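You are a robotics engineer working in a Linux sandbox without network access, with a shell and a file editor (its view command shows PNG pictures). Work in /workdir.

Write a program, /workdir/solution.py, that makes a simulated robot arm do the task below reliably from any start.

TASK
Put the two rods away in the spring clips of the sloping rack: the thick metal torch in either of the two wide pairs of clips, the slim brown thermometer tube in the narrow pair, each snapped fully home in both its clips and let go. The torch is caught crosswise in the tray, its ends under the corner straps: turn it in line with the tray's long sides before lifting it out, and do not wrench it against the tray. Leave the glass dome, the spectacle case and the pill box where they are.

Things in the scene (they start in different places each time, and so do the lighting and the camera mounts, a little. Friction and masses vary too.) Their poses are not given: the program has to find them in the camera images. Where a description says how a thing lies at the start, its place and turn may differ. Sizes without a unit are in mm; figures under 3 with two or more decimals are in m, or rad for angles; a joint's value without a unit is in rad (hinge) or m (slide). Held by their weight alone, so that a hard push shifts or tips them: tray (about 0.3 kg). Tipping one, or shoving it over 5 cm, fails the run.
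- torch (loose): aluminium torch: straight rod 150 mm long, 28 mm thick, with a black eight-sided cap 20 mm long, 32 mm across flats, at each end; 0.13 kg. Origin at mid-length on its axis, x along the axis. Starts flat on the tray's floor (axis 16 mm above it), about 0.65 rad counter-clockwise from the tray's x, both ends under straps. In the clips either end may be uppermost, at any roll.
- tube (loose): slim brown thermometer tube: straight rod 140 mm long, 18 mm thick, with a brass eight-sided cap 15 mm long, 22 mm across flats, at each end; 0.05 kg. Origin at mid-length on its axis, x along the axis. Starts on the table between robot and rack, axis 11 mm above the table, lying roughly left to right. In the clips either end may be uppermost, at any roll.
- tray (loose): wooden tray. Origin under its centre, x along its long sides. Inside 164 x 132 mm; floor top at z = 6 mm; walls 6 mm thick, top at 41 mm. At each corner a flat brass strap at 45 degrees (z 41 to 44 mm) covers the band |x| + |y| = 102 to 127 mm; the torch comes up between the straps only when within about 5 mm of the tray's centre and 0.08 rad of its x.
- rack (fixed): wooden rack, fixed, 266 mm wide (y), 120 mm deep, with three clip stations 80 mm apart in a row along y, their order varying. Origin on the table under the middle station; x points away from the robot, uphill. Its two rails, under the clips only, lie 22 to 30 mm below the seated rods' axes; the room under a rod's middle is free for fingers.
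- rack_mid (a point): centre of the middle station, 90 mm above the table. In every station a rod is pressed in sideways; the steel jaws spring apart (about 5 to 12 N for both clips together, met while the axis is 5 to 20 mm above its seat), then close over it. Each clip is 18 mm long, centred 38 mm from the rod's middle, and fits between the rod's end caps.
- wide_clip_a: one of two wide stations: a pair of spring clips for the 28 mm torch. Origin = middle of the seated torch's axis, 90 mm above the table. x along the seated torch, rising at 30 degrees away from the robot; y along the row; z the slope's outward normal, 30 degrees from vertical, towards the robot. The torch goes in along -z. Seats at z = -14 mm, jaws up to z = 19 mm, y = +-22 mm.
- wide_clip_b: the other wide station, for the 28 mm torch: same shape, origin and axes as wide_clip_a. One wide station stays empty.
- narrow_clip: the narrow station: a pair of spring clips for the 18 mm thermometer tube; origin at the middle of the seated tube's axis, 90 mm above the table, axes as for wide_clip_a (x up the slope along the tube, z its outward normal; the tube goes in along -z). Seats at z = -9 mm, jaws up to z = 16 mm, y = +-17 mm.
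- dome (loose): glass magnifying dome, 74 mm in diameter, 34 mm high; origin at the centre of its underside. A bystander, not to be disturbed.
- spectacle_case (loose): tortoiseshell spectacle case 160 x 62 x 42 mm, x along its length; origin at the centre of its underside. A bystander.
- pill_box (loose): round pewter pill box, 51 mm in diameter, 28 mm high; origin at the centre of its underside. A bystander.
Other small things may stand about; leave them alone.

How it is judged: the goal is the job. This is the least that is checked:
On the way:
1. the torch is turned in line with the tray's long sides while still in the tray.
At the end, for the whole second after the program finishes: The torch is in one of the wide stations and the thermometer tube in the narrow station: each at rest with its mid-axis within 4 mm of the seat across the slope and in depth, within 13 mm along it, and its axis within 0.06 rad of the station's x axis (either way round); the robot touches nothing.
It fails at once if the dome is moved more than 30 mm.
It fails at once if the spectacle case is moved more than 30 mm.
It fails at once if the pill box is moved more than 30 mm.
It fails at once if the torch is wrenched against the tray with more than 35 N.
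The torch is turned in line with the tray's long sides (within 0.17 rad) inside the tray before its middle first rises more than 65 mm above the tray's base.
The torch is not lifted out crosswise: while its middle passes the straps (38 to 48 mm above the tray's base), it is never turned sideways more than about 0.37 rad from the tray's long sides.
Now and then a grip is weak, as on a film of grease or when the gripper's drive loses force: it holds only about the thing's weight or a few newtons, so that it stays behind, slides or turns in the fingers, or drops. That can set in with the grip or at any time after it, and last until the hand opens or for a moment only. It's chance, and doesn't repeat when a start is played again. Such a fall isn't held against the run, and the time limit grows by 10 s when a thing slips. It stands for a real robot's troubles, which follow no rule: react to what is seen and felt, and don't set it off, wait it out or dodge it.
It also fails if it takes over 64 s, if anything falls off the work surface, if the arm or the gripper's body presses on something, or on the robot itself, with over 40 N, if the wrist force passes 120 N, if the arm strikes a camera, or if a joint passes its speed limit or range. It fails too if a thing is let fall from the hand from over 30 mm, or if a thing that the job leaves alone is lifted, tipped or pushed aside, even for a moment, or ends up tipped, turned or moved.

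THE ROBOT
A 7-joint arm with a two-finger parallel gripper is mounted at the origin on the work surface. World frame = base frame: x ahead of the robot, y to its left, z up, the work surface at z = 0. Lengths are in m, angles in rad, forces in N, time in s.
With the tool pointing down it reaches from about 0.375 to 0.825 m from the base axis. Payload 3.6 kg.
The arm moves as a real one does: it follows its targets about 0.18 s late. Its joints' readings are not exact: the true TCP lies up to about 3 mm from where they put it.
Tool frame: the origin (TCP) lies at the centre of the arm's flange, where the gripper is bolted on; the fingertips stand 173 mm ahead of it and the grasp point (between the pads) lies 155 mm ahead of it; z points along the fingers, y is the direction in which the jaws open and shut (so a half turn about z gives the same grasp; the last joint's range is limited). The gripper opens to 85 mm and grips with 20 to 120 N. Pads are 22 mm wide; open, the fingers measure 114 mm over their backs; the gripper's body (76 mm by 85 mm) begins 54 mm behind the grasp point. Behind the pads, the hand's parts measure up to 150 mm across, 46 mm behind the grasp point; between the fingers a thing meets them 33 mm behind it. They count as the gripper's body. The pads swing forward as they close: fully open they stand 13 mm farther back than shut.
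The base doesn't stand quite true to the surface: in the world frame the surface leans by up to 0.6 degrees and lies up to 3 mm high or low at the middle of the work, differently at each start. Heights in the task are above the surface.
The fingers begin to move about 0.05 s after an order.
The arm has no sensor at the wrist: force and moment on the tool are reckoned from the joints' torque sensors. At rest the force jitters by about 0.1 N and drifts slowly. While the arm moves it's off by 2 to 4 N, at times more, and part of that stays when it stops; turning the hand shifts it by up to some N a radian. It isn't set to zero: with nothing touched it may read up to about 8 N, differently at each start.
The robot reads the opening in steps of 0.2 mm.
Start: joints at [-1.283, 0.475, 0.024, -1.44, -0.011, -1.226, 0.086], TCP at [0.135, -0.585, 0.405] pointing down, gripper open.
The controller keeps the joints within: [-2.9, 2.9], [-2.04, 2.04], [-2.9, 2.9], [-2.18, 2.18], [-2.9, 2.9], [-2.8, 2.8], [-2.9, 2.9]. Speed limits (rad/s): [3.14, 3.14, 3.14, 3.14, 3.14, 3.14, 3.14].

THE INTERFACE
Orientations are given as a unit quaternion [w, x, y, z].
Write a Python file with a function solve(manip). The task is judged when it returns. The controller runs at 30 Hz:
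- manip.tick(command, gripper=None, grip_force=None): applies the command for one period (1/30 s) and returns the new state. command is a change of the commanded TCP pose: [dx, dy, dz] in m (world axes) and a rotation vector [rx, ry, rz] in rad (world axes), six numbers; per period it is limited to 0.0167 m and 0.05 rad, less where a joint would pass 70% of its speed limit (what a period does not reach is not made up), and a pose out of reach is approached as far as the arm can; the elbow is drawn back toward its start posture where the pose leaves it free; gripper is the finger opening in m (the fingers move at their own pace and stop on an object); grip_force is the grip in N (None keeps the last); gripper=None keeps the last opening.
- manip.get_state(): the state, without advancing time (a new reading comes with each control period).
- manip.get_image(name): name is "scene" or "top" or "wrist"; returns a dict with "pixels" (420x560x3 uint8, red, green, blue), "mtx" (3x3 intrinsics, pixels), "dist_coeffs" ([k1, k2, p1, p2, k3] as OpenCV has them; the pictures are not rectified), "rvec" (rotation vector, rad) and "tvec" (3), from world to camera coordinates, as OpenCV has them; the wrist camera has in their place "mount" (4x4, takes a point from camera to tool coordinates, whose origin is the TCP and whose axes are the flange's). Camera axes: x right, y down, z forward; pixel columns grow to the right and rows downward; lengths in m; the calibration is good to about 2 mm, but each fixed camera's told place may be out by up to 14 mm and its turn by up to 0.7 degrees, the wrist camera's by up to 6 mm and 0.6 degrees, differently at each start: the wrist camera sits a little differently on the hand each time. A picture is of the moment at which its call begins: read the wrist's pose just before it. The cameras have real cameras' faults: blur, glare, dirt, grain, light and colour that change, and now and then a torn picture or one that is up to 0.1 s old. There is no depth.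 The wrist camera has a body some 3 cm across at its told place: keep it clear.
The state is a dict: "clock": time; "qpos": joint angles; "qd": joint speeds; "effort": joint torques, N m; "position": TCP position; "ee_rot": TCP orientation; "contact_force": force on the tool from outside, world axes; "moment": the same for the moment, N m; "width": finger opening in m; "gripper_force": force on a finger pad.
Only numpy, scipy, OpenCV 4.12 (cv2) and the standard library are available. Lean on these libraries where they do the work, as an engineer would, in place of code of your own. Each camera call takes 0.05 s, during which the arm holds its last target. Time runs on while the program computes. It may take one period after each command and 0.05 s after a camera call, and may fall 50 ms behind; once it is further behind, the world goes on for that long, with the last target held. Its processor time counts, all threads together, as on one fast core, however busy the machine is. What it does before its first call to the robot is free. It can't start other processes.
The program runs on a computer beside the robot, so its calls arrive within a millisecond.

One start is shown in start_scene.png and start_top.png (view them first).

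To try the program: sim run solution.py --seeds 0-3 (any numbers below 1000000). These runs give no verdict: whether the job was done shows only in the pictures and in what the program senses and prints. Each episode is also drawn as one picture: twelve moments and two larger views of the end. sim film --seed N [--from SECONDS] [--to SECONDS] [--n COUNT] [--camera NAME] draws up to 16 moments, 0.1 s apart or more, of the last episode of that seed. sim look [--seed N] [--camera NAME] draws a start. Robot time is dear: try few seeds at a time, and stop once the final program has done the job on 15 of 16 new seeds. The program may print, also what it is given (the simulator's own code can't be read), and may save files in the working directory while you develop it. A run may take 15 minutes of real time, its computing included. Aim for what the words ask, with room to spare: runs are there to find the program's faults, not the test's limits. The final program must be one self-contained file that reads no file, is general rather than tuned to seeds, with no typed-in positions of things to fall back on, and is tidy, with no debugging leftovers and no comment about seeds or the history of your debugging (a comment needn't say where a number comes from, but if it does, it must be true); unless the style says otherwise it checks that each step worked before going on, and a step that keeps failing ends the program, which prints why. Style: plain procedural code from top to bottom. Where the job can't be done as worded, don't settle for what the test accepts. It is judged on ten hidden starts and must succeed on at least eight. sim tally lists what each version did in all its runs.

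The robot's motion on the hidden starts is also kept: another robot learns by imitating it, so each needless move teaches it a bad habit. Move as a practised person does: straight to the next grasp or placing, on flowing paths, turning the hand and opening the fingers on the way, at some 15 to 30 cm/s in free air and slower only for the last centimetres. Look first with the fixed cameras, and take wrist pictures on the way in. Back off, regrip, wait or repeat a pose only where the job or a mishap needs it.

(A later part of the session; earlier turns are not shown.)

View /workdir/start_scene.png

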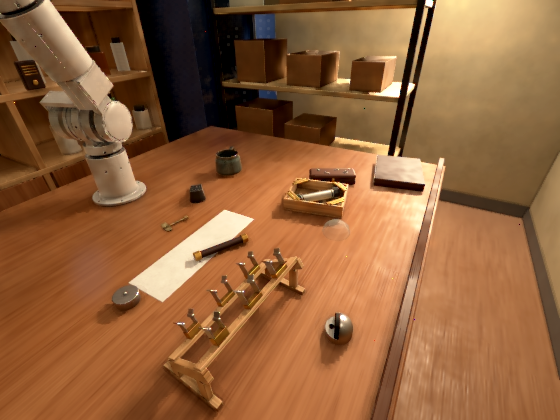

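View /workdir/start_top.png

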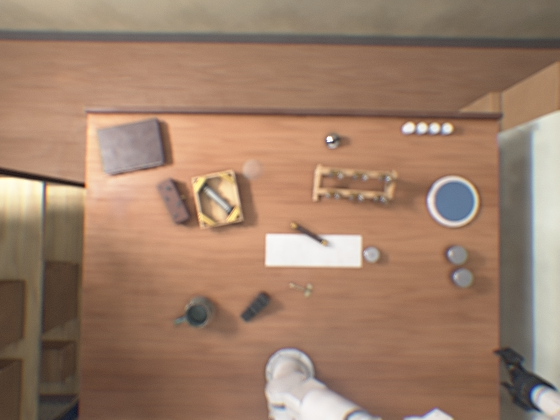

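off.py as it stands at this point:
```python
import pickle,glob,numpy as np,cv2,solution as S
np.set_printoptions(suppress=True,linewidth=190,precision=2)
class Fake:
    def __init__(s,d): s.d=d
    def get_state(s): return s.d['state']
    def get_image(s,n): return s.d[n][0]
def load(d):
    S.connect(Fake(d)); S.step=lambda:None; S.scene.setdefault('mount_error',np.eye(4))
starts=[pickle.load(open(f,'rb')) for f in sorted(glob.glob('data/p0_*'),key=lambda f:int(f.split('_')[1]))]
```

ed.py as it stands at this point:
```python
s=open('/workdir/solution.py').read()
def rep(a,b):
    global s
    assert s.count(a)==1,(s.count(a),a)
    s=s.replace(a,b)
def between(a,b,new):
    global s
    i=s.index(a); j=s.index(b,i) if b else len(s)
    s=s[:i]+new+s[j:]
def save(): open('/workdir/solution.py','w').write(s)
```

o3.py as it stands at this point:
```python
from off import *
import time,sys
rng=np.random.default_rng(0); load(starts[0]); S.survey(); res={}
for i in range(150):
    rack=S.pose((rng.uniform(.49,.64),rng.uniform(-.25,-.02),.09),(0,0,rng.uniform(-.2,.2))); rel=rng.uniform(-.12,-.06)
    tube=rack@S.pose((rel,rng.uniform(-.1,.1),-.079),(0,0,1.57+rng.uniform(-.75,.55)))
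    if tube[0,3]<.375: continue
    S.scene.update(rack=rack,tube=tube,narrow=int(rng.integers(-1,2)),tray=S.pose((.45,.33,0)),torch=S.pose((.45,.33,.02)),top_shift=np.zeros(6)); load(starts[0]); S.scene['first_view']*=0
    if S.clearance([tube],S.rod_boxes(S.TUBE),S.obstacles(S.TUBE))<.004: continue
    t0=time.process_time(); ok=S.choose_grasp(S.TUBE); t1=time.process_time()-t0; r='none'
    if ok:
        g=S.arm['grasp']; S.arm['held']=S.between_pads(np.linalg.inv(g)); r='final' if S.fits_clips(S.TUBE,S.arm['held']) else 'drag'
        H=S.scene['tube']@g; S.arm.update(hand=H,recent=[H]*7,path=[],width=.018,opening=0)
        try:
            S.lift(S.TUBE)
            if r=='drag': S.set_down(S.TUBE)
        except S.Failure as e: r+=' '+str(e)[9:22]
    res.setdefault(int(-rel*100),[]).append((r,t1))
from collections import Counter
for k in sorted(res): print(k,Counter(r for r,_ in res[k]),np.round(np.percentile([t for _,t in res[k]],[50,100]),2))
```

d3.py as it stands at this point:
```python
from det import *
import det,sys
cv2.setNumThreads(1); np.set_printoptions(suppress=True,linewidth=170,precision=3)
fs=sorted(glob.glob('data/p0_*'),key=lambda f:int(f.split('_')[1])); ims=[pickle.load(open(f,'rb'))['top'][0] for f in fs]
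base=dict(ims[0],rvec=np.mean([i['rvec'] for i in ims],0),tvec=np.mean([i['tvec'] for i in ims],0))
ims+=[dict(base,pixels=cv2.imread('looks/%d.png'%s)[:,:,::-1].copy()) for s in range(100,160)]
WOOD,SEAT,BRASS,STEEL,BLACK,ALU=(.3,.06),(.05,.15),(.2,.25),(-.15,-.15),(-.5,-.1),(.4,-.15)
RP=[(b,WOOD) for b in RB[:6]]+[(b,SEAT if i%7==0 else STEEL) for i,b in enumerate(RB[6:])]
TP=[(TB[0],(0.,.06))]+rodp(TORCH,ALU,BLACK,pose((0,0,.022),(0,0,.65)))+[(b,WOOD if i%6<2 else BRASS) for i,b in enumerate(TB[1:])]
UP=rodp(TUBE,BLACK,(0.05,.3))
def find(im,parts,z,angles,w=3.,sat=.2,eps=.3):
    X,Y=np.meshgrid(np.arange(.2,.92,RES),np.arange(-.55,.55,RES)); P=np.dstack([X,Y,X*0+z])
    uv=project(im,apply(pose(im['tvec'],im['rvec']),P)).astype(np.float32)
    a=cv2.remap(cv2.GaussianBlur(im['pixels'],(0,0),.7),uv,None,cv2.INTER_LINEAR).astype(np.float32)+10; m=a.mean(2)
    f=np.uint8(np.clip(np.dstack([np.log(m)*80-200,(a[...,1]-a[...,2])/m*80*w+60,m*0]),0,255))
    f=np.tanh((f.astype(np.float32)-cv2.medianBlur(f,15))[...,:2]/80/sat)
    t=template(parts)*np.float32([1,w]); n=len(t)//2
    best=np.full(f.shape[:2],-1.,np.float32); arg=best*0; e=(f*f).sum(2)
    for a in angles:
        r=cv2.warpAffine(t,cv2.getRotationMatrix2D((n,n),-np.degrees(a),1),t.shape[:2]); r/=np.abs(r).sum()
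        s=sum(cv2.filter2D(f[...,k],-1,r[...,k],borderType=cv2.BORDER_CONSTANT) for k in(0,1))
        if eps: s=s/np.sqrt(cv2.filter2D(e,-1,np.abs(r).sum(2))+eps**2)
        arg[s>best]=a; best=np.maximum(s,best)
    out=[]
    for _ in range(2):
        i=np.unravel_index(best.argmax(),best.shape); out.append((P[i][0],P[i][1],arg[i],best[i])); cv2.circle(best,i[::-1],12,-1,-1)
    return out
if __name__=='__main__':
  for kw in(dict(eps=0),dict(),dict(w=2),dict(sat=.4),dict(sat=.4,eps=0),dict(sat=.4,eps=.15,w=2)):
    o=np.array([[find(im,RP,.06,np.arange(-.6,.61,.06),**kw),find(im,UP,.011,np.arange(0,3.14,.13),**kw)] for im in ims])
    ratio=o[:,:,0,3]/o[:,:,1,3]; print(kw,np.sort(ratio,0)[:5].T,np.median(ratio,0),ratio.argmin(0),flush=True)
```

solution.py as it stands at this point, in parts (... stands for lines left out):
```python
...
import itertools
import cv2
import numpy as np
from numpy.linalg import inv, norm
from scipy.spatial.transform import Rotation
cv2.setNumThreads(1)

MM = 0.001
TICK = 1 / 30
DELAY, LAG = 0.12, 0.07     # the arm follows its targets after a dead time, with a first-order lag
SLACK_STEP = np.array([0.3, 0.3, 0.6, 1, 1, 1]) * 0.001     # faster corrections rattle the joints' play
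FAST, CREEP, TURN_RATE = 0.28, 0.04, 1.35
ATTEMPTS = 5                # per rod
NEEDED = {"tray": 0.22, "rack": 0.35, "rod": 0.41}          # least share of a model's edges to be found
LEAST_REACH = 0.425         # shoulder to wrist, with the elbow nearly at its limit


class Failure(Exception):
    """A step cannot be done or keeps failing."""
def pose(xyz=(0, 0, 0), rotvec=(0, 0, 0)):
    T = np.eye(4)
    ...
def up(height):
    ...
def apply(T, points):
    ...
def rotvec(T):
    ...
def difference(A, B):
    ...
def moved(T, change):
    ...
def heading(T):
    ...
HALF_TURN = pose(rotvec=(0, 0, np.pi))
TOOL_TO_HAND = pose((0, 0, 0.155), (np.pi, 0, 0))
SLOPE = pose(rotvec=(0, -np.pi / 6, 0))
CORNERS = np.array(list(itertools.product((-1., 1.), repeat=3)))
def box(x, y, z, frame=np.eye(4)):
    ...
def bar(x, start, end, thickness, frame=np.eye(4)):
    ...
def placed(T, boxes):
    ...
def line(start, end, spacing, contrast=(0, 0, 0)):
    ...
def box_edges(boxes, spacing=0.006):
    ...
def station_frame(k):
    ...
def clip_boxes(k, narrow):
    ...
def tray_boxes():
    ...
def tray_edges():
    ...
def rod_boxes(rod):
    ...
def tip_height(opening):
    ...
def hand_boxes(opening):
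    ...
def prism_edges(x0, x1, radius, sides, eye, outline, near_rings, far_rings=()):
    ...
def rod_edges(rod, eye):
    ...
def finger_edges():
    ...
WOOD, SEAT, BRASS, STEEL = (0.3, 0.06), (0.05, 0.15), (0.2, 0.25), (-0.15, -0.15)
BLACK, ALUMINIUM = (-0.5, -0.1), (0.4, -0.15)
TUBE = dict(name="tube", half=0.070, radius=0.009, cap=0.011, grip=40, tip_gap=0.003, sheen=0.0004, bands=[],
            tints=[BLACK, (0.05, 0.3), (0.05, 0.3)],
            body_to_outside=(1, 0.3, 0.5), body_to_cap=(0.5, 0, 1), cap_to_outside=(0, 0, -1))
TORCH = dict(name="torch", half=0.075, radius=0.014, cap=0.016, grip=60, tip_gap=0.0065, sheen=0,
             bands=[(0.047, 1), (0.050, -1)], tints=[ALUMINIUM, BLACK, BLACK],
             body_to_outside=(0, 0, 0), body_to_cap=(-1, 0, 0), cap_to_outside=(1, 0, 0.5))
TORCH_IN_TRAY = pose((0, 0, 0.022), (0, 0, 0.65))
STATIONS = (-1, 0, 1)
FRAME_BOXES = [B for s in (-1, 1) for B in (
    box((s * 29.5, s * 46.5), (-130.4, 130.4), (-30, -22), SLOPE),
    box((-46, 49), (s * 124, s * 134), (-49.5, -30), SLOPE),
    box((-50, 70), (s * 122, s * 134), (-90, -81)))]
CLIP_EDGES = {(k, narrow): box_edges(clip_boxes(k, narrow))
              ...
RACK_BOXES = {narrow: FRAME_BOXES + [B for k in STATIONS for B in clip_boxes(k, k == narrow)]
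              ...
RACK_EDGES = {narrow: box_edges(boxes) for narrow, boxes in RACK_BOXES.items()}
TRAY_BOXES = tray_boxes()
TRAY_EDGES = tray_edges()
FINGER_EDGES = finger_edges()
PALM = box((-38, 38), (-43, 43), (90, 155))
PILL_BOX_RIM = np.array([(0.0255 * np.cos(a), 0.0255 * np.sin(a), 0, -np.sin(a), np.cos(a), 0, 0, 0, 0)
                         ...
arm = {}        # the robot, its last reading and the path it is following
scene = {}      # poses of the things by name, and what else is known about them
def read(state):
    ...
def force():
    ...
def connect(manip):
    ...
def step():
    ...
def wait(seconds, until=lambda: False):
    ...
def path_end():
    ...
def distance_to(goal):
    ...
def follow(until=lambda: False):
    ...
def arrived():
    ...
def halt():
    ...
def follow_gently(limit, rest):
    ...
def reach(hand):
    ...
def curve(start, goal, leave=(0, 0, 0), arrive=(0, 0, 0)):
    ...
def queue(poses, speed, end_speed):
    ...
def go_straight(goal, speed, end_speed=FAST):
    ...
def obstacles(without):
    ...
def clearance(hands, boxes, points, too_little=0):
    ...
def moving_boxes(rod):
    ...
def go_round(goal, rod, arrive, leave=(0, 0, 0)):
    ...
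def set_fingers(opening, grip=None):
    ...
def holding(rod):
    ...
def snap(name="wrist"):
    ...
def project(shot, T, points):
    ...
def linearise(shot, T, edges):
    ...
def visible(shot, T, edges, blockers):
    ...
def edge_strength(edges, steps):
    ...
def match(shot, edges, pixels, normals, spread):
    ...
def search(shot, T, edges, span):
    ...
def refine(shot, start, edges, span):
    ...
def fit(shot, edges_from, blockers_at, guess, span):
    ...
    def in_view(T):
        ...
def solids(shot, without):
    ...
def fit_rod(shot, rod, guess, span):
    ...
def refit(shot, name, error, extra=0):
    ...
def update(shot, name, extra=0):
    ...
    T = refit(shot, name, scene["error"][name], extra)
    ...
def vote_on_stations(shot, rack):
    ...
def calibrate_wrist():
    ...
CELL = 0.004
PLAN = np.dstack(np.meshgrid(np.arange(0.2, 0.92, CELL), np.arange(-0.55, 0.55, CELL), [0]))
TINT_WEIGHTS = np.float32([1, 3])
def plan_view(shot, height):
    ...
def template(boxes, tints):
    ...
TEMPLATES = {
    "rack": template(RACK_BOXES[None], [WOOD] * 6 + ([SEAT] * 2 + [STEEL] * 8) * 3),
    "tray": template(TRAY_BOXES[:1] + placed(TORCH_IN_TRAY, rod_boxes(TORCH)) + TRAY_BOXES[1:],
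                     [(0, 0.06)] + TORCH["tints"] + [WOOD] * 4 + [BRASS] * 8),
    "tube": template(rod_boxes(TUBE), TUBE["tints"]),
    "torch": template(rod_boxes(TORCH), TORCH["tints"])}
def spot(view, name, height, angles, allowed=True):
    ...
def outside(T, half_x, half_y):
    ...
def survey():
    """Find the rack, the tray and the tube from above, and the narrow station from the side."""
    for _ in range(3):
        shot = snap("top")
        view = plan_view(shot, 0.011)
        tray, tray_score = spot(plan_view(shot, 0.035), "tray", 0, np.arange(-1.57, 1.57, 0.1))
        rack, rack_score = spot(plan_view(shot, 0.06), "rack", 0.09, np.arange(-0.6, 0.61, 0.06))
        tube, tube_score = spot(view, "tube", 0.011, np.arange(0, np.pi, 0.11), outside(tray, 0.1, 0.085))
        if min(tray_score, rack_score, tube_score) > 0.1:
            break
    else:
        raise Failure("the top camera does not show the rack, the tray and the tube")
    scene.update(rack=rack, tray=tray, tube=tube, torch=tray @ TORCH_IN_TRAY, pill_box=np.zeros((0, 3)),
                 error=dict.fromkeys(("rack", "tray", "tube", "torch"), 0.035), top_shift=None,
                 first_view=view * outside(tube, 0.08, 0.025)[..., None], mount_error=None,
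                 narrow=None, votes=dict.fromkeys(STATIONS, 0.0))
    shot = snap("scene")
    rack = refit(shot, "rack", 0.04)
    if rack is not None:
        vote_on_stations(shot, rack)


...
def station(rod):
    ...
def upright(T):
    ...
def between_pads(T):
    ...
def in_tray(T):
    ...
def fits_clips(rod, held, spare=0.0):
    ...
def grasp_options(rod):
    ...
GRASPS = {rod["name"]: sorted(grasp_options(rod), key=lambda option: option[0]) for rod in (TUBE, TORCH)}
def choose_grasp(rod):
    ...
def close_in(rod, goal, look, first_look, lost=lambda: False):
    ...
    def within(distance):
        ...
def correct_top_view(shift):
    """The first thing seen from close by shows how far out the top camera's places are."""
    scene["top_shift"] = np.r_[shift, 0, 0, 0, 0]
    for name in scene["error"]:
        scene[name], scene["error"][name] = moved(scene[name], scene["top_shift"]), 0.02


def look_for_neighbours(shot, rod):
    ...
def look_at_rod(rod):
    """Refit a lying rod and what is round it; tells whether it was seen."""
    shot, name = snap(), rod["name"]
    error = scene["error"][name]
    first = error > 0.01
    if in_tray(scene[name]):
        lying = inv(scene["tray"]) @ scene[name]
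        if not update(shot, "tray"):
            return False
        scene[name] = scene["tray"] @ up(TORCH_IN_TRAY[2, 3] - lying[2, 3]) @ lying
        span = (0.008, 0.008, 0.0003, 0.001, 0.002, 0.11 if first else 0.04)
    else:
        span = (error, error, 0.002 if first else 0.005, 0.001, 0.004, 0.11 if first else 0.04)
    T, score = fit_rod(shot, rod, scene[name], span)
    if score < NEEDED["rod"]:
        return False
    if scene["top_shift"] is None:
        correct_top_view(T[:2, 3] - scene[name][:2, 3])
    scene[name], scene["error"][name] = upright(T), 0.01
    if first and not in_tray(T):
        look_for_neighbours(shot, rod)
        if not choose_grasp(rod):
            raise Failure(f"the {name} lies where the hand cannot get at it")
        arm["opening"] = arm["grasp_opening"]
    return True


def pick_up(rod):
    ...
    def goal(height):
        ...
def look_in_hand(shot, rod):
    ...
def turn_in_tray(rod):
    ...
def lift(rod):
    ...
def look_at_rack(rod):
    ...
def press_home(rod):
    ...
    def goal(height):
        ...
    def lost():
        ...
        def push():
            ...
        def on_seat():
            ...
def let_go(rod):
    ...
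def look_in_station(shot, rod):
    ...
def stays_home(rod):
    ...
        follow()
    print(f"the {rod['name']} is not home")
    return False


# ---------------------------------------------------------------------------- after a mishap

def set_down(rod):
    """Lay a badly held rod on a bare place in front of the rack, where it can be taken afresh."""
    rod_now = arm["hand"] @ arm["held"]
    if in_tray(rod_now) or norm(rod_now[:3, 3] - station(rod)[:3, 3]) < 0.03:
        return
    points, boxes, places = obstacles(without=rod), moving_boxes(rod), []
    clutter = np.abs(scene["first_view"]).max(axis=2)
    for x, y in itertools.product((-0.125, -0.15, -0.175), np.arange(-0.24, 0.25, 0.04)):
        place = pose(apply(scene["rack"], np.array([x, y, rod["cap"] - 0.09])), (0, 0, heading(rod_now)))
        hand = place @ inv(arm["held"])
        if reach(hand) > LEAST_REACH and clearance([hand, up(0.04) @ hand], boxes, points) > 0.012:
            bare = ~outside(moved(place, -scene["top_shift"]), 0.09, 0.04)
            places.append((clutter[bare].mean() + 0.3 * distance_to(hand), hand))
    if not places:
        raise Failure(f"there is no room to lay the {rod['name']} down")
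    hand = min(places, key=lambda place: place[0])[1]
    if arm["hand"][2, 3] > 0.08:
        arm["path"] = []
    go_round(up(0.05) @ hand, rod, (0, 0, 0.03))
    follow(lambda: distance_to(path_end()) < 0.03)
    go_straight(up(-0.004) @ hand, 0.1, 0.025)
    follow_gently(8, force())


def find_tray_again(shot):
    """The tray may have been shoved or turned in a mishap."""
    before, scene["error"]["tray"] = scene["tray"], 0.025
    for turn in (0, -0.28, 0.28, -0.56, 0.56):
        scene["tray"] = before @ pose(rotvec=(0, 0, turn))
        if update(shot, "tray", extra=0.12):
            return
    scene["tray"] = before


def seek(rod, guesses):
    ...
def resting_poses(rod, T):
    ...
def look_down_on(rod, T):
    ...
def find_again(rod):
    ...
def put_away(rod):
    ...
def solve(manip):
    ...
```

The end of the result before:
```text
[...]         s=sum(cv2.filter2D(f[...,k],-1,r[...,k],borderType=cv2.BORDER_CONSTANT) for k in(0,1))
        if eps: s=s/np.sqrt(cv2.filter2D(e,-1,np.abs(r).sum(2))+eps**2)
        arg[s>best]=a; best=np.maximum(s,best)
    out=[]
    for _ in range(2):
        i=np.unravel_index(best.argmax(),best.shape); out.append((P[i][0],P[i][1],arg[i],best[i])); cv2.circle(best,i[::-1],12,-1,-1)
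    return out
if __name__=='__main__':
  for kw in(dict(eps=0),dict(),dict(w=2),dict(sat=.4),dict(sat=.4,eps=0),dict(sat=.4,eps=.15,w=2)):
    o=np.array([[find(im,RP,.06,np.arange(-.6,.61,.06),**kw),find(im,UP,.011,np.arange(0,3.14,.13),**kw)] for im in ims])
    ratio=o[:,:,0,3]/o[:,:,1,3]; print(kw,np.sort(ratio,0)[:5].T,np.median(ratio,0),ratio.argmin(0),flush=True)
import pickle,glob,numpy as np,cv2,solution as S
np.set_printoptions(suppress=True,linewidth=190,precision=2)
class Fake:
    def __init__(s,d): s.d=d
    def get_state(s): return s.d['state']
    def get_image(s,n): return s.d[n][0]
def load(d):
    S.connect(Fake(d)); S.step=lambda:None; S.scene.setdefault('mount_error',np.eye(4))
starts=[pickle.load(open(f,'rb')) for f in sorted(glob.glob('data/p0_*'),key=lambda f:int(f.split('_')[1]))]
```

```bash
cd /workdir && cat > d5.py <<'E'
from off import *
ims=[d['top'][0] for d in starts]
base=dict(ims[0],rvec=np.mean([i['rvec'] for i in ims],0),tvec=np.mean([i['tvec'] for i in ims],0))
ims+=[dict(base,pixels=cv2.imread('looks/%d.png'%s)[:,:,::-1].copy()) for s in range(100,160)]
t=[]
for k,im in enumerate(ims):
    load(dict(starts[0],top=[im])); S.refit=lambda *a:None; S.survey(); sh=S.snap('top'); R=S.scene['rack']
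    g=np.dstack(np.meshgrid(np.arange(-.25,.1,.002),np.arange(-.3,.3,.002),[-.079])).transpose(1,0,2)[::-1,::-1]
    a=cv2.remap(im['pixels'],np.float32(S.project(sh,R,g)),None,1)[:,:,::-1].copy(); a=np.uint8(np.clip(a*(140/a.mean()),0,255))
    for e in(-.075,.075):
        p=S.apply(np.linalg.inv(R)@S.scene['tube'],np.array([e,0,0])); cv2.circle(a,(int((.3-p[1])/.002),int((.1-p[0])/.002)),2,(0,0,255),-1)
    cv2.putText(a,str(k if k<18 else k+82),(2,14),0,.5,(0,255,0),2); t.append(a)
t+=[t[0]*0]*6
cv2.imwrite('v.png',np.vstack([np.hstack(t[i:i+6]) for i in range(0,42,6)])); cv2.imwrite('a.png',np.vstack([np.hstack(t[i:i+6]) for i in range(42,84,6)]))
E
OMP_NUM_THREADS=1 python d5.py
```

View /workdir/v.png

View /workdir/a.png

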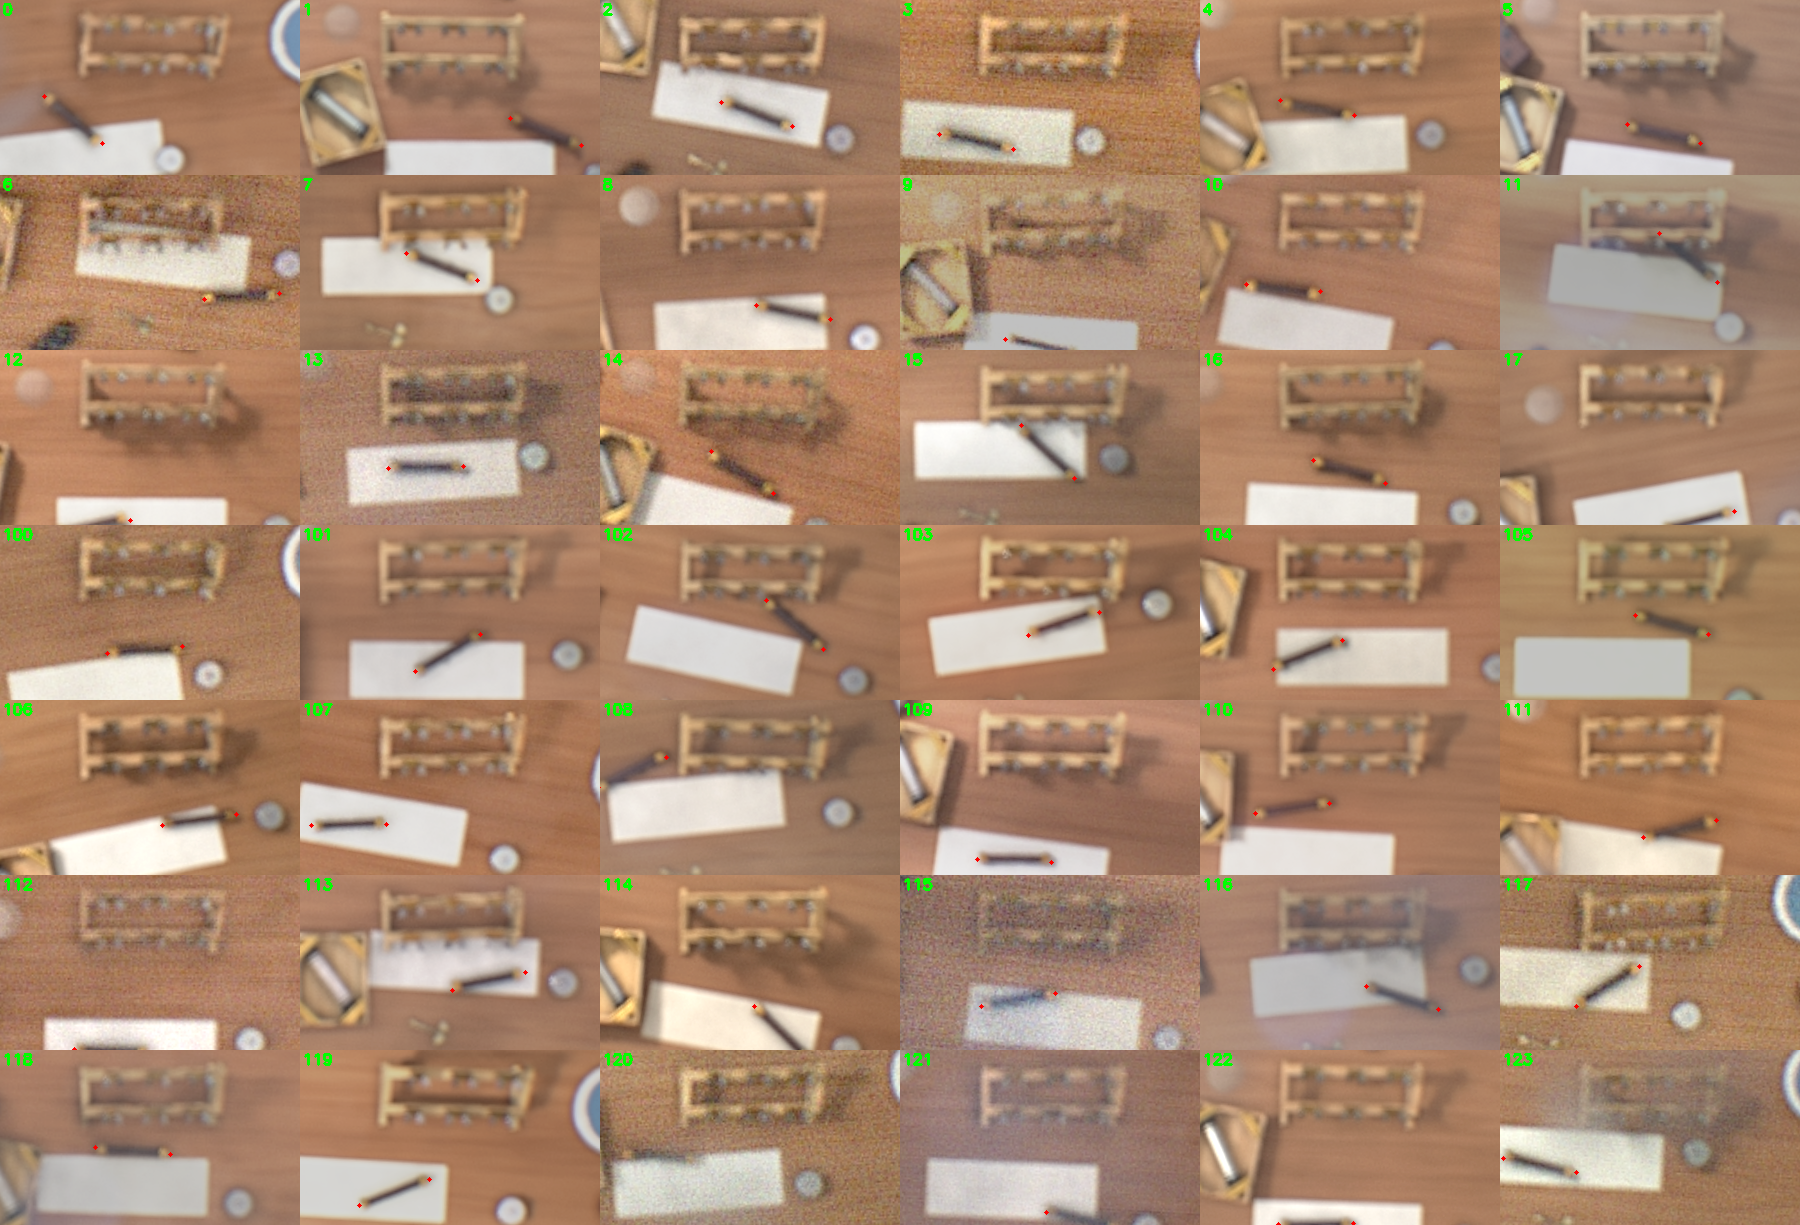

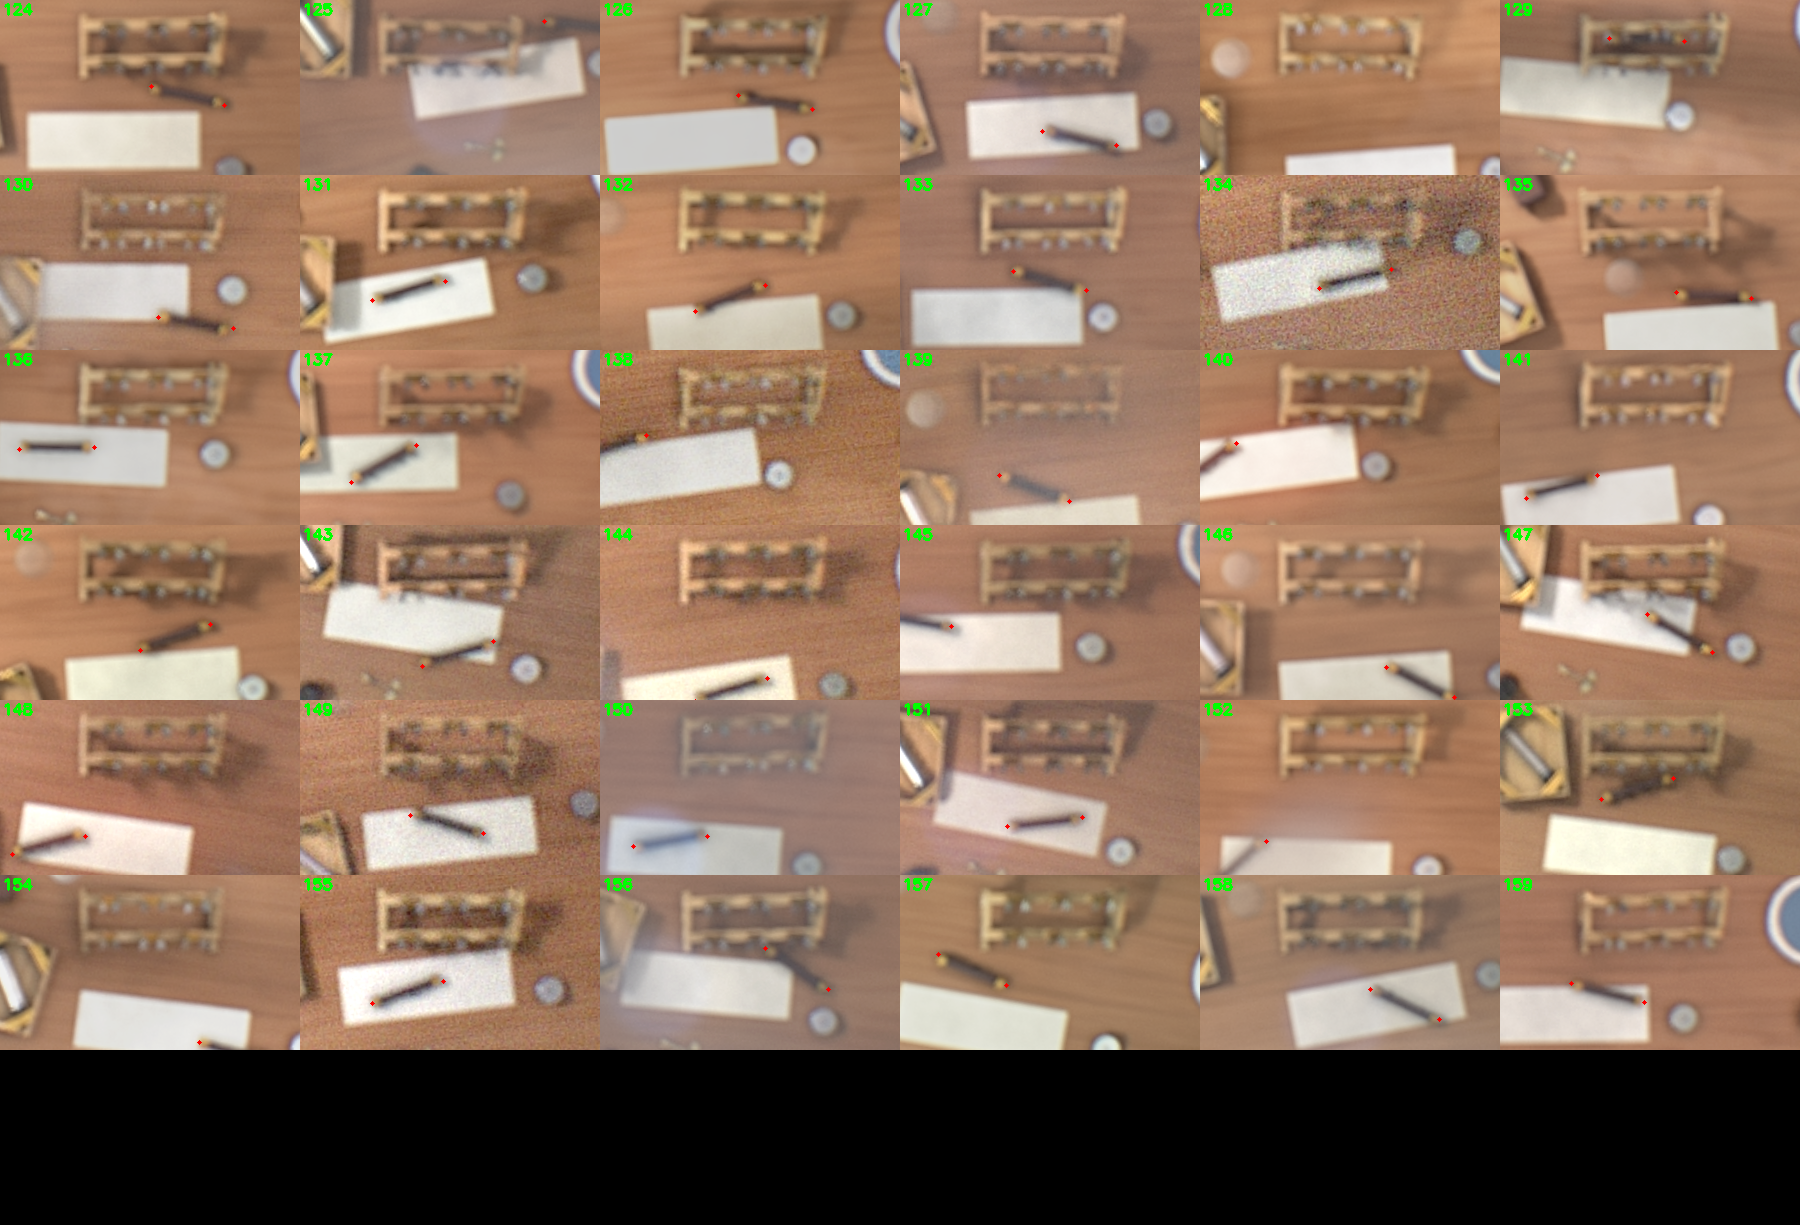

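```bash
cd /workdir && for t in 19538 18711; do OMP_NUM_THREADS=1 python show.py $t | head -32; echo; done
cat > d6.py <<'E'
from off import *
ims=[d['top'][0] for d in starts]
base=dict(ims[0],rvec=np.mean([i['rvec'] for i in ims],0),tvec=np.mean([i['tvec'] for i in ims],0))
ims+=[dict(base,pixels=cv2.imread('looks/%d.png'%s)[:,:,::-1].copy()) for s in range(100,160)]
t=[];R=[]
for k,im in enumerate(ims):
    load(dict(starts[0],top=[im])); S.refit=lambda *a:None; S.survey(); sh=S.snap('top')
    # radial-gradient score of the rim over the whole plan
    P=S.PLAN+(0,0,.028); pix=np.float32(S.project(sh,np.eye(4),P))
    rgb=cv2.remap(cv2.GaussianBlur(im['pixels'],(0,0),.7),pix,None,1)+10.
    y=np.float32((rgb[...,0]-rgb[...,2])/rgb.mean(2))
    circles=cv2.HoughCircles(np.uint8(np.clip(y*200+40,0,255)),cv2.HOUGH_GRADIENT,1,10,param1=60,param2=6,minRadius=5,maxRadius=8)
    a=np.uint8(np.clip(rgb[...,::-1]*(130/rgb.mean()),0,255)).copy()
    S.TEMPLATES['pill']=S.template([S.box((-24,24),(-9,9),(0,1),S.pose(rotvec=(0,0,q))) for q in np.arange(0,3.1,.39)],[(0,-.15)]*8)
    v=S.plan_view(sh,.028); al=np.linalg.norm(S.PLAN[...,:2]-S.scene['rack'][:2,3],axis=2)<.45
    T,sc=S.spot(v,'pill',.028,[0],al); T2,sc2=S.spot(v,'pill',.028,[0],al&S.outside(T,.04,.04)); R.append((sc,sc2))
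    for Q,c in((T,(0,0,255)),(T2,(255,0,0))): cv2.circle(a,(int((Q[0,3]-.2)/.004),int((Q[1,3]+.55)/.004)),9,c,1)
    a=a.transpose(1,0,2)[::-1,::-1].copy(); cv2.putText(a,'%d %.2f %.2f'%(k if k<18 else k+82,sc,sc2),(2,14),0,.5,(0,255,0),2); t.append(a)
t+=[t[0]*0]*6
cv2.imwrite('v.png',np.vstack([np.hstack(t[i:i+7]) for i in range(0,42,7)]))
E
OMP_NUM_THREADS=1 python d6.py
```

View /workdir/v.png

```text
0.00 refit:rack             im1 sc 0.64  delta [ 4.1 -1.6 -5.3] [-3.   1.6  7.6]  at [560.1 -63.6  84.7]
0.33    EV pick_up tube
0.33    EV choose_grasp tube
0.33    EV choose_grasp -> True
0.33 calibrate_wrist:       im2 sc 0.86  delta [-2.8  4.4  0.6] [ 0.1 -0.1  0.5]  at [ 138.5 -580.   248.7]
2.84 fit_rod:tube           im3 sc 0.57  delta [ 2.5 14.7  0. ] [  0.    0.2 -50.4]  at [482.  -16.9  11. ]
2.92 refit:rack             im3 sc 0.59  delta [-8.2  0.4  3. ] [ 1.7  1.8 29.2]  at [561.8 -56.4  93. ]
2.96 look_for_neighbours:tube im3 sc 0.34  delta [-16.1  50.3   0. ] [ 0. -0.  0.]  at [465.9  33.4  28. ]
2.99    EV choose_grasp tube
2.99    EV choose_grasp -> True
3.63 fit_rod:tube           im4 sc 0.69  delta [ 1.  -3.6  0. ] [-0.  -0.2  9.1]  at [479.3 -19.4  11. ]
3.72 fit_rod:tube           im5 sc 0.76  delta [ 0.7 -0.5  1.6] [ 0.   0.  -3.4]  at [479.1 -20.2  12.7]
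4.90    EV pick_up -> True
4.90    EV lift tube
4.90    EV lift -> True
4.90    EV press_home tube
4.90    EV press_home -> False
4.90    EV set_down tube
7.37    EV set_down -> None
7.37    EV let_go tube
7.60    EV let_go -> None
7.60    EV find_again tube
8.93    EV seek tube
8.93 fit_rod:tube           im6 sc 0.80  delta [-1.4  3.1  2.3] [-0.1  8.   3.9]  at [ 444.8 -257.4   13.3]
9.02 fit_rod:tube           im6 sc 0.80  delta [ 0.  -0.   0.4] [ 0.  -5.5 -0. ]  at [ 444.8 -257.5   13.8]
9.05    EV seek -> True
9.05    EV find_again -> None
9.05    EV pick_up tube
9.05    EV choose_grasp tube
9.05    EV choose_grasp -> True
9.05 fit_rod:tube           im7 sc 0.80  delta [ 0.2 -0.   0.4] [ 0.   0.2 -0.9]  at [ 444.9 -257.6   14.1]
9.13 look_for_neighbours:tube im7 sc 0.63  delta [-44.8 -43.3   2.9] [0. 0. 0.]  at [ 400.1 -300.9   30.9]

0.00 refit:rack             im1 sc 0.63  delta [-2.9 13.8  0.5] [-4.4 -1.2 -4.8]  at [ 575.5 -276.6   90.5]
0.23    EV pick_up tube
0.23    EV choose_grasp tube
0.23    EV choose_grasp -> True
0.23 calibrate_wrist:       im2 sc 0.89  delta [0.1 0.7 1.8] [ 0.1 -0.3  1.8]  at [ 137.8 -583.1  247.6]
2.28 fit_rod:tube           im3 sc 0.61  delta [-16.7   7.3  -0.2] [  0.    0.3 -36.1]  at [ 413.9 -116.8   10.8]
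2.37 look_for_neighbours:tube im3 sc 0.00  delta [10.  42.5  0. ] [0. 0. 0.]  at [423.9 -74.3  28. ]
2.40    EV choose_grasp tube
2.40    EV choose_grasp -> True
2.80 fit_rod:tube           im4 sc 0.78  delta [ 2.5 -3.1  1.6] [-0.   1.3 34.1]  at [ 411.  -119.4   12.4]
2.88 fit_rod:tube           im5 sc 0.76  delta [ 0.4 -0.1  0.3] [-0.   0.7 -1.6]  at [ 410.9 -119.8   12.7]
4.10    EV pick_up -> True
4.10    EV lift tube
4.10    EV lift -> True
4.10    EV press_home tube
5.83 fit_rod:tube           im6 sc 0.56  delta [ 1.5 -0.2 -0. ] [ 0.   0.1 -1. ]  at [ 518.  -309.8  160. ]
5.92 refit:rack             im6 sc 0.37  delta [-8.6  3.6  2.2] [1.5 3.2 6.7]  at [ 577.  -270.3   92.2]
6.18 fit_rod:tube           im7 sc 0.68  delta [ 1.5  0.  -0. ] [ 0.   0.  -3.5]  at [ 543.5 -348.9  162.6]
6.27 refit:rack             im7 sc 0.57  delta [-0.4 -1.3  2.4] [-2.1 -0.2  0.6]  at [ 576.8 -271.6   94.6]
7.63    EV press_home -> True
7.63    EV let_go tube
7.87    EV let_go -> None
7.87    EV stays_home tube
8.30 fit_rod:tube           im8 sc 0.61  delta [-3.4 -0.1 -0.1] [ 0.  -1.4 -4.3]  at [ 578.9 -352.1   89.9]
8.38 fit_rod:tube           im8 sc 0.38  delta [-1.2  0.8 -0.6] [-0.   2.8 -3.6]  at [ 572.1 -352.1  106.1]
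8.42 fit_rod:tube           im8 sc 0.42  delta [-5.1  0.4 -0.3] [ 0.  -2.8 -8. ]  at [ 572.5 -352.4   97.7]
8.45 fit_rod:tube           im8 sc 0.42  delta [-9.2  0.3  0.2] [0.  5.1 6.9]  at [ 570.5 -352.8   93.3]
8.48    EV stays_home -> True
8.48    EV pick_up torch
8.48    EV choose_grasp torch
8.48    EV choose_grasp -> True
10.55 refit:tray             im9 sc 0.42  delta [-8.3 -5.9  0.5] [-1.   1.1 -4.1]  at [589.9 185.    0.5]
```

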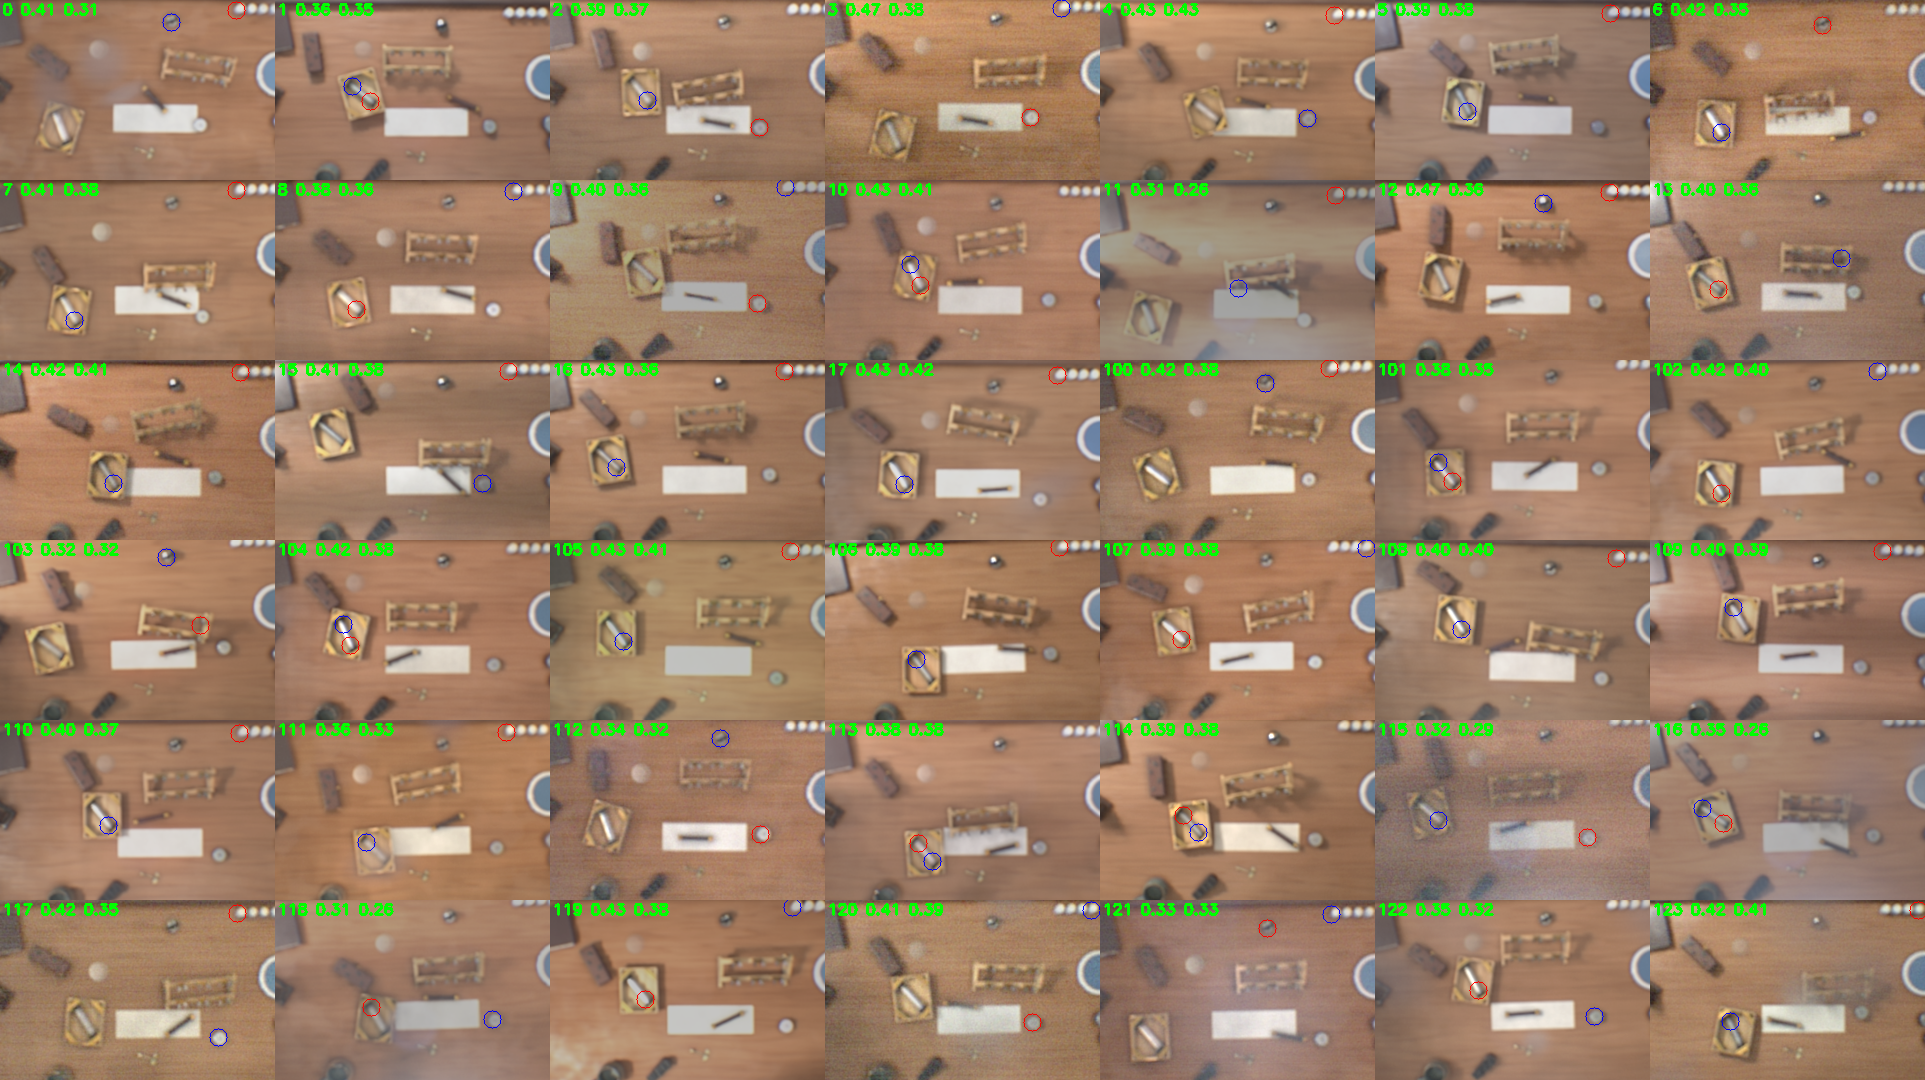

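```bash
cd /workdir && cat > o9.py <<'E'
from off import *
import itertools
from numpy.linalg import inv
d=pickle.load(open('data/r_19538.pkl','rb')); load(starts[0]); S.scene.update(d['scene']); S.scene.update({k:v for k,v in d['fits'][6]['scene'].items() if k!='first_view'})
st=min((l[0] for l in d['log']),key=lambda s:abs(s['clock']-4.9)); S.read(st); S.arm['held']=S.between_pads(inv(S.arm['hand'])@S.scene['tube']); print(S.arm['held'],S.scene['tube'],S.arm['hand'],S.scene['rack'],S.scene['narrow'])
rod=S.TUBE; rod_now=S.scene['tube']; points,boxes=S.obstacles(rod),S.moving_boxes(rod); clutter=np.abs(S.scene['first_view']).max(2)
for x,y in itertools.product((-.11,-0.125, -0.15), np.arange(-0.24, 0.25, 0.04)):
    place = S.pose(S.apply(S.scene["rack"], np.array([x, y, rod["cap"] - 0.09])), (0, 0, S.heading(rod_now))); hand=place@inv(S.arm['held'])
    print(x,round(y,2),'%.3f %.3f %.3f %.3f'%(S.reach(hand),S.clearance([hand,S.up(.04)@hand],boxes,points),clutter[~S.outside(S.moved(place,-S.scene['top_shift']),.09,.04)].mean(),S.distance_to(hand)))
cv2.imwrite('v.png',cv2.resize(np.uint8(clutter.T[::-1,::-1]*255),None,fx=3,fy=3))
E
OMP_NUM_THREADS=1 python o9.py
```

View /workdir/v.png

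```text
[[ 0.98  0.    0.2   0.04]
 [ 0.    1.    0.    0.  ]
 [-0.2   0.    0.98 -0.02]
 [ 0.    0.    0.    1.  ]] [[ 0.46  0.89 -0.    0.48]
 [-0.89  0.46  0.   -0.02]
 [ 0.   -0.    1.    0.01]
 [ 0.    0.    0.    1.  ]] [[ 0.45  0.89 -0.09  0.46]
 [-0.87  0.46  0.18  0.02]
 [ 0.2  -0.    0.98  0.02]
 [ 0.    0.    0.    1.  ]] [[ 1.   -0.03  0.    0.56]
 [ 0.03  1.   -0.   -0.06]
 [-0.    0.    1.    0.09]
 [ 0.    0.    0.    1.  ]] 0
-0.11 -0.24 0.466 0.020 0.269 0.280
-0.11 -0.2 0.448 0.020 0.212 0.240
-0.11 -0.16 0.434 0.020 0.172 0.200
-0.11 -0.12 0.423 0.020 0.160 0.161
-0.11 -0.08 0.415 0.020 0.140 0.121
-0.11 -0.04 0.411 0.020 0.145 0.083
-0.11 0.0 0.411 0.020 0.106 0.047
-0.11 0.04 0.415 0.020 0.064 0.027
-0.11 0.08 0.423 0.020 0.102 0.050
-0.11 0.12 0.434 0.008 0.225 0.086
-0.11 0.16 0.449 0.000 0.327 0.125
-0.11 0.2 0.466 0.002 0.426 0.164
-0.11 0.24 0.487 0.000 0.502 0.203
-0.125 -0.24 0.453 0.020 0.311 0.282
-0.125 -0.2 0.435 0.020 0.249 0.242
-0.125 -0.16 0.420 0.020 0.179 0.203
-0.125 -0.12 0.408 0.020 0.147 0.164
-0.125 -0.08 0.400 0.020 0.109 0.126
-0.125 -0.04 0.397 0.020 0.113 0.089
-0.125 0.0 0.397 0.020 0.110 0.057
-0.125 0.04 0.401 0.020 0.080 0.042
-0.125 0.08 0.409 0.020 0.103 0.059
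-0.125 0.12 0.420 0.008 0.195 0.092
-0.125 0.16 0.435 0.000 0.289 0.129
-0.125 0.2 0.453 0.000 0.417 0.167
-0.125 0.24 0.474 0.000 0.485 0.206
-0.15 -0.24 0.431 0.020 0.345 0.286
-0.15 -0.2 0.412 0.020 0.308 0.248
-0.15 -0.16 0.397 0.020 0.250 0.209
-0.15 -0.12 0.385 0.020 0.165 0.172
-0.15 -0.08 0.376 0.020 0.092 0.136
-0.15 -0.04 0.372 0.020 0.095 0.103
-0.15 0.0 0.372 0.020 0.103 0.077
-0.15 0.04 0.376 0.020 0.115 0.067
-0.15 0.08 0.385 0.020 0.134 0.079
-0.15 0.12 0.397 0.012 0.183 0.106
-0.15 0.16 0.413 0.000 0.283 0.139
-0.15 0.2 0.432 0.000 0.403 0.175
-0.15 0.24 0.454 0.000 0.444 0.212
```

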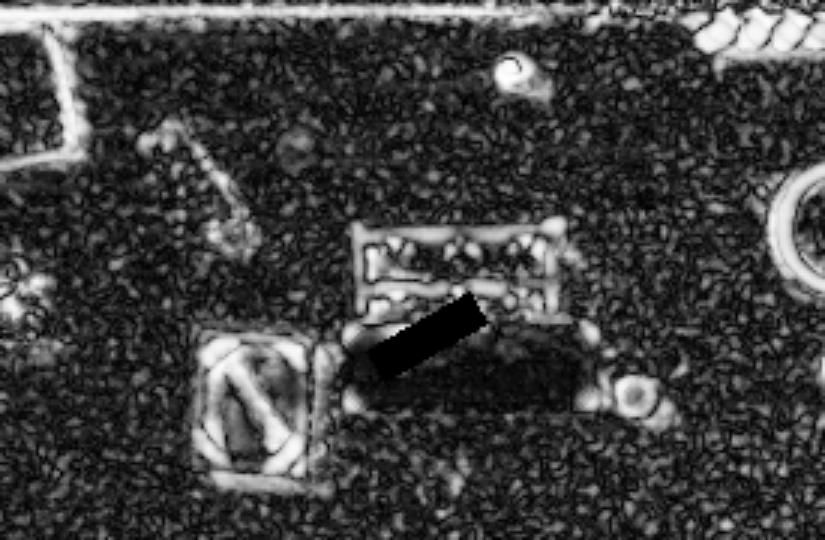

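```bash
cd /workdir && cat > e1.py <<'E'
import ed
from ed import *
between('def set_down(rod):','def find_tray_again','''def set_down(rod):
    """Lay a badly held rod on a bare place nearby, along the rack's front, to be taken afresh."""
    rod_now = arm["hand"] @ arm["held"]
    if in_tray(rod_now) or norm(rod_now[:3, 3] - station(rod)[:3, 3]) < 0.03:
        return
    points, boxes = obstacles(without=rod), moving_boxes(rod)
    clutter = np.square(scene["first_view"]).max(axis=2)
    across = np.copysign(np.pi / 2, heading(inv(scene["rack"]) @ rod_now))
    places = [scene["rack"] @ pose((x, y, rod["cap"] - 0.09), (0, 0, across + turn)) for x, y, turn in
              itertools.product((-0.105, -0.12, -0.14, -0.17), np.arange(-0.24, 0.25, 0.03), (0, 0.2, -0.2))]
    least, best = np.inf, None
    for place in sorted(places, key=lambda place: distance_to(place @ inv(arm["held"]))):
        hand = place @ inv(arm["held"])
        cost = 0.3 * distance_to(hand)
        if cost < least and reach(hand) > LEAST_REACH and clearance([hand, up(0.04) @ hand], boxes, points) > 0.015:
            cost += clutter[~outside(moved(place, -scene["top_shift"]), 0.09, 0.04)].mean()
            if cost < least:
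                least, best = cost, hand
    if best is None:
        raise Failure(f"there is no room to lay the {rod['name']} down")
    if arm["hand"][2, 3] > 0.08:
        arm["path"] = []
    go_round(up(0.035) @ best, rod, (0, 0, 0.02))
    follow(lambda: distance_to(path_end()) < 0.03)
    go_straight(best, 0.1, 0.02)
    follow_gently(8, force())


''')
rep('''    if scene["top_shift"] is None:
        correct_top_view''','''    if rod is TUBE and error == TOP_ERROR:
        correct_top_view''')
rep('''"torch"), 0.035), top_shift=None,''','''"torch"), TOP_ERROR), top_shift=np.zeros(6),''')
rep('''ATTEMPTS = 5 ''','''TOP_ERROR = 0.035           # how far out a place seen by the top camera may be
ATTEMPTS = 5 ''')
rep("The first thing seen from close by shows","The tube, seen from close by, shows")
save()
E
python e1.py; OMP_NUM_THREADS=1 python o3.py
cat > emu_lib.py <<'E'
import numpy as np
def make(mode,name,par):
    def f(S,emu,g,ev):
        rod=S.TUBE if name=='tube' else S.TORCH; a=S.arm; t=a['clock']; d=2*rod['radius']
        mine=a['held'] is not None and [e for e in ev if e[1]=='pick_up'][-1][2]==name
        if emu.get('done'): return g
        if 't0' not in emu:
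            if not mine: return g
            st=np.linalg.inv(S.station(rod))@a['hand']@a['held']
            go={'behind':lambda:True,'height':lambda:a['hand'][2,3]>par,'near':lambda:np.linalg.norm(st[:3,3])<par,'press':lambda:np.linalg.norm(st[:3,3])<par}[mode]()
            if not go: return g
            emu.update(t0=t,z0=a['hand'][2,3],w0=a['width']); ev.append((t,'EMU',mode))
        if g: emu['done']=1; return g
        if mode=='behind':
            if a['hand'][2,3]>emu['z0']+.022: emu['done']=1
            return d+.003
        if mode=='press': return d+.001
        if t>emu['t0']+.35: emu['done']=1
        return d+.008
    return f
E
echo "(lambda ns:(exec(open('/workdir/emu_lib.py').read(),ns),ns['make'])[1])({})('height','tube',0.10)" > emu.txt; sim run dev.py --seeds 25
```

```text
6 Counter({'none': 7, 'drag': 4, 'final': 2, 'drag cannot be dra': 1}) [0.7  0.98]
7 Counter({'final': 10, 'none': 6, 'drag': 4}) [0.46 0.81]
8 Counter({'final': 16, 'drag': 2, 'none': 2}) [0.31 0.76]
9 Counter({'final': 25, 'drag': 1}) [0.1  0.28]
10 Counter({'final': 27}) [0.02 0.14]
11 Counter({'final': 26}) [0.01 0.02]
seed 25: ran (34.53 s, 1.04 s of it while the program computed)
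  peaks (forces smoothed over 0.04 s; joint_speed as a share of its limit): {'wrist_N': 76.4, 'joint_speed': 0.66}
  printed:
    the tube slipped on the way, or it or the rack could not be seen
    the tube slipped on the way, or it or the rack could not be seen
    the hand did not get down to the tube
    Stopped: the tube is still not in its clips after 5 tries
    log 58498 clock 33.2 votes {-1: -0.21, 0: 0.11, 1: -0.17}
seed 25 drawn, picture: /workdir/pics/film_36_25.png
1 run
```

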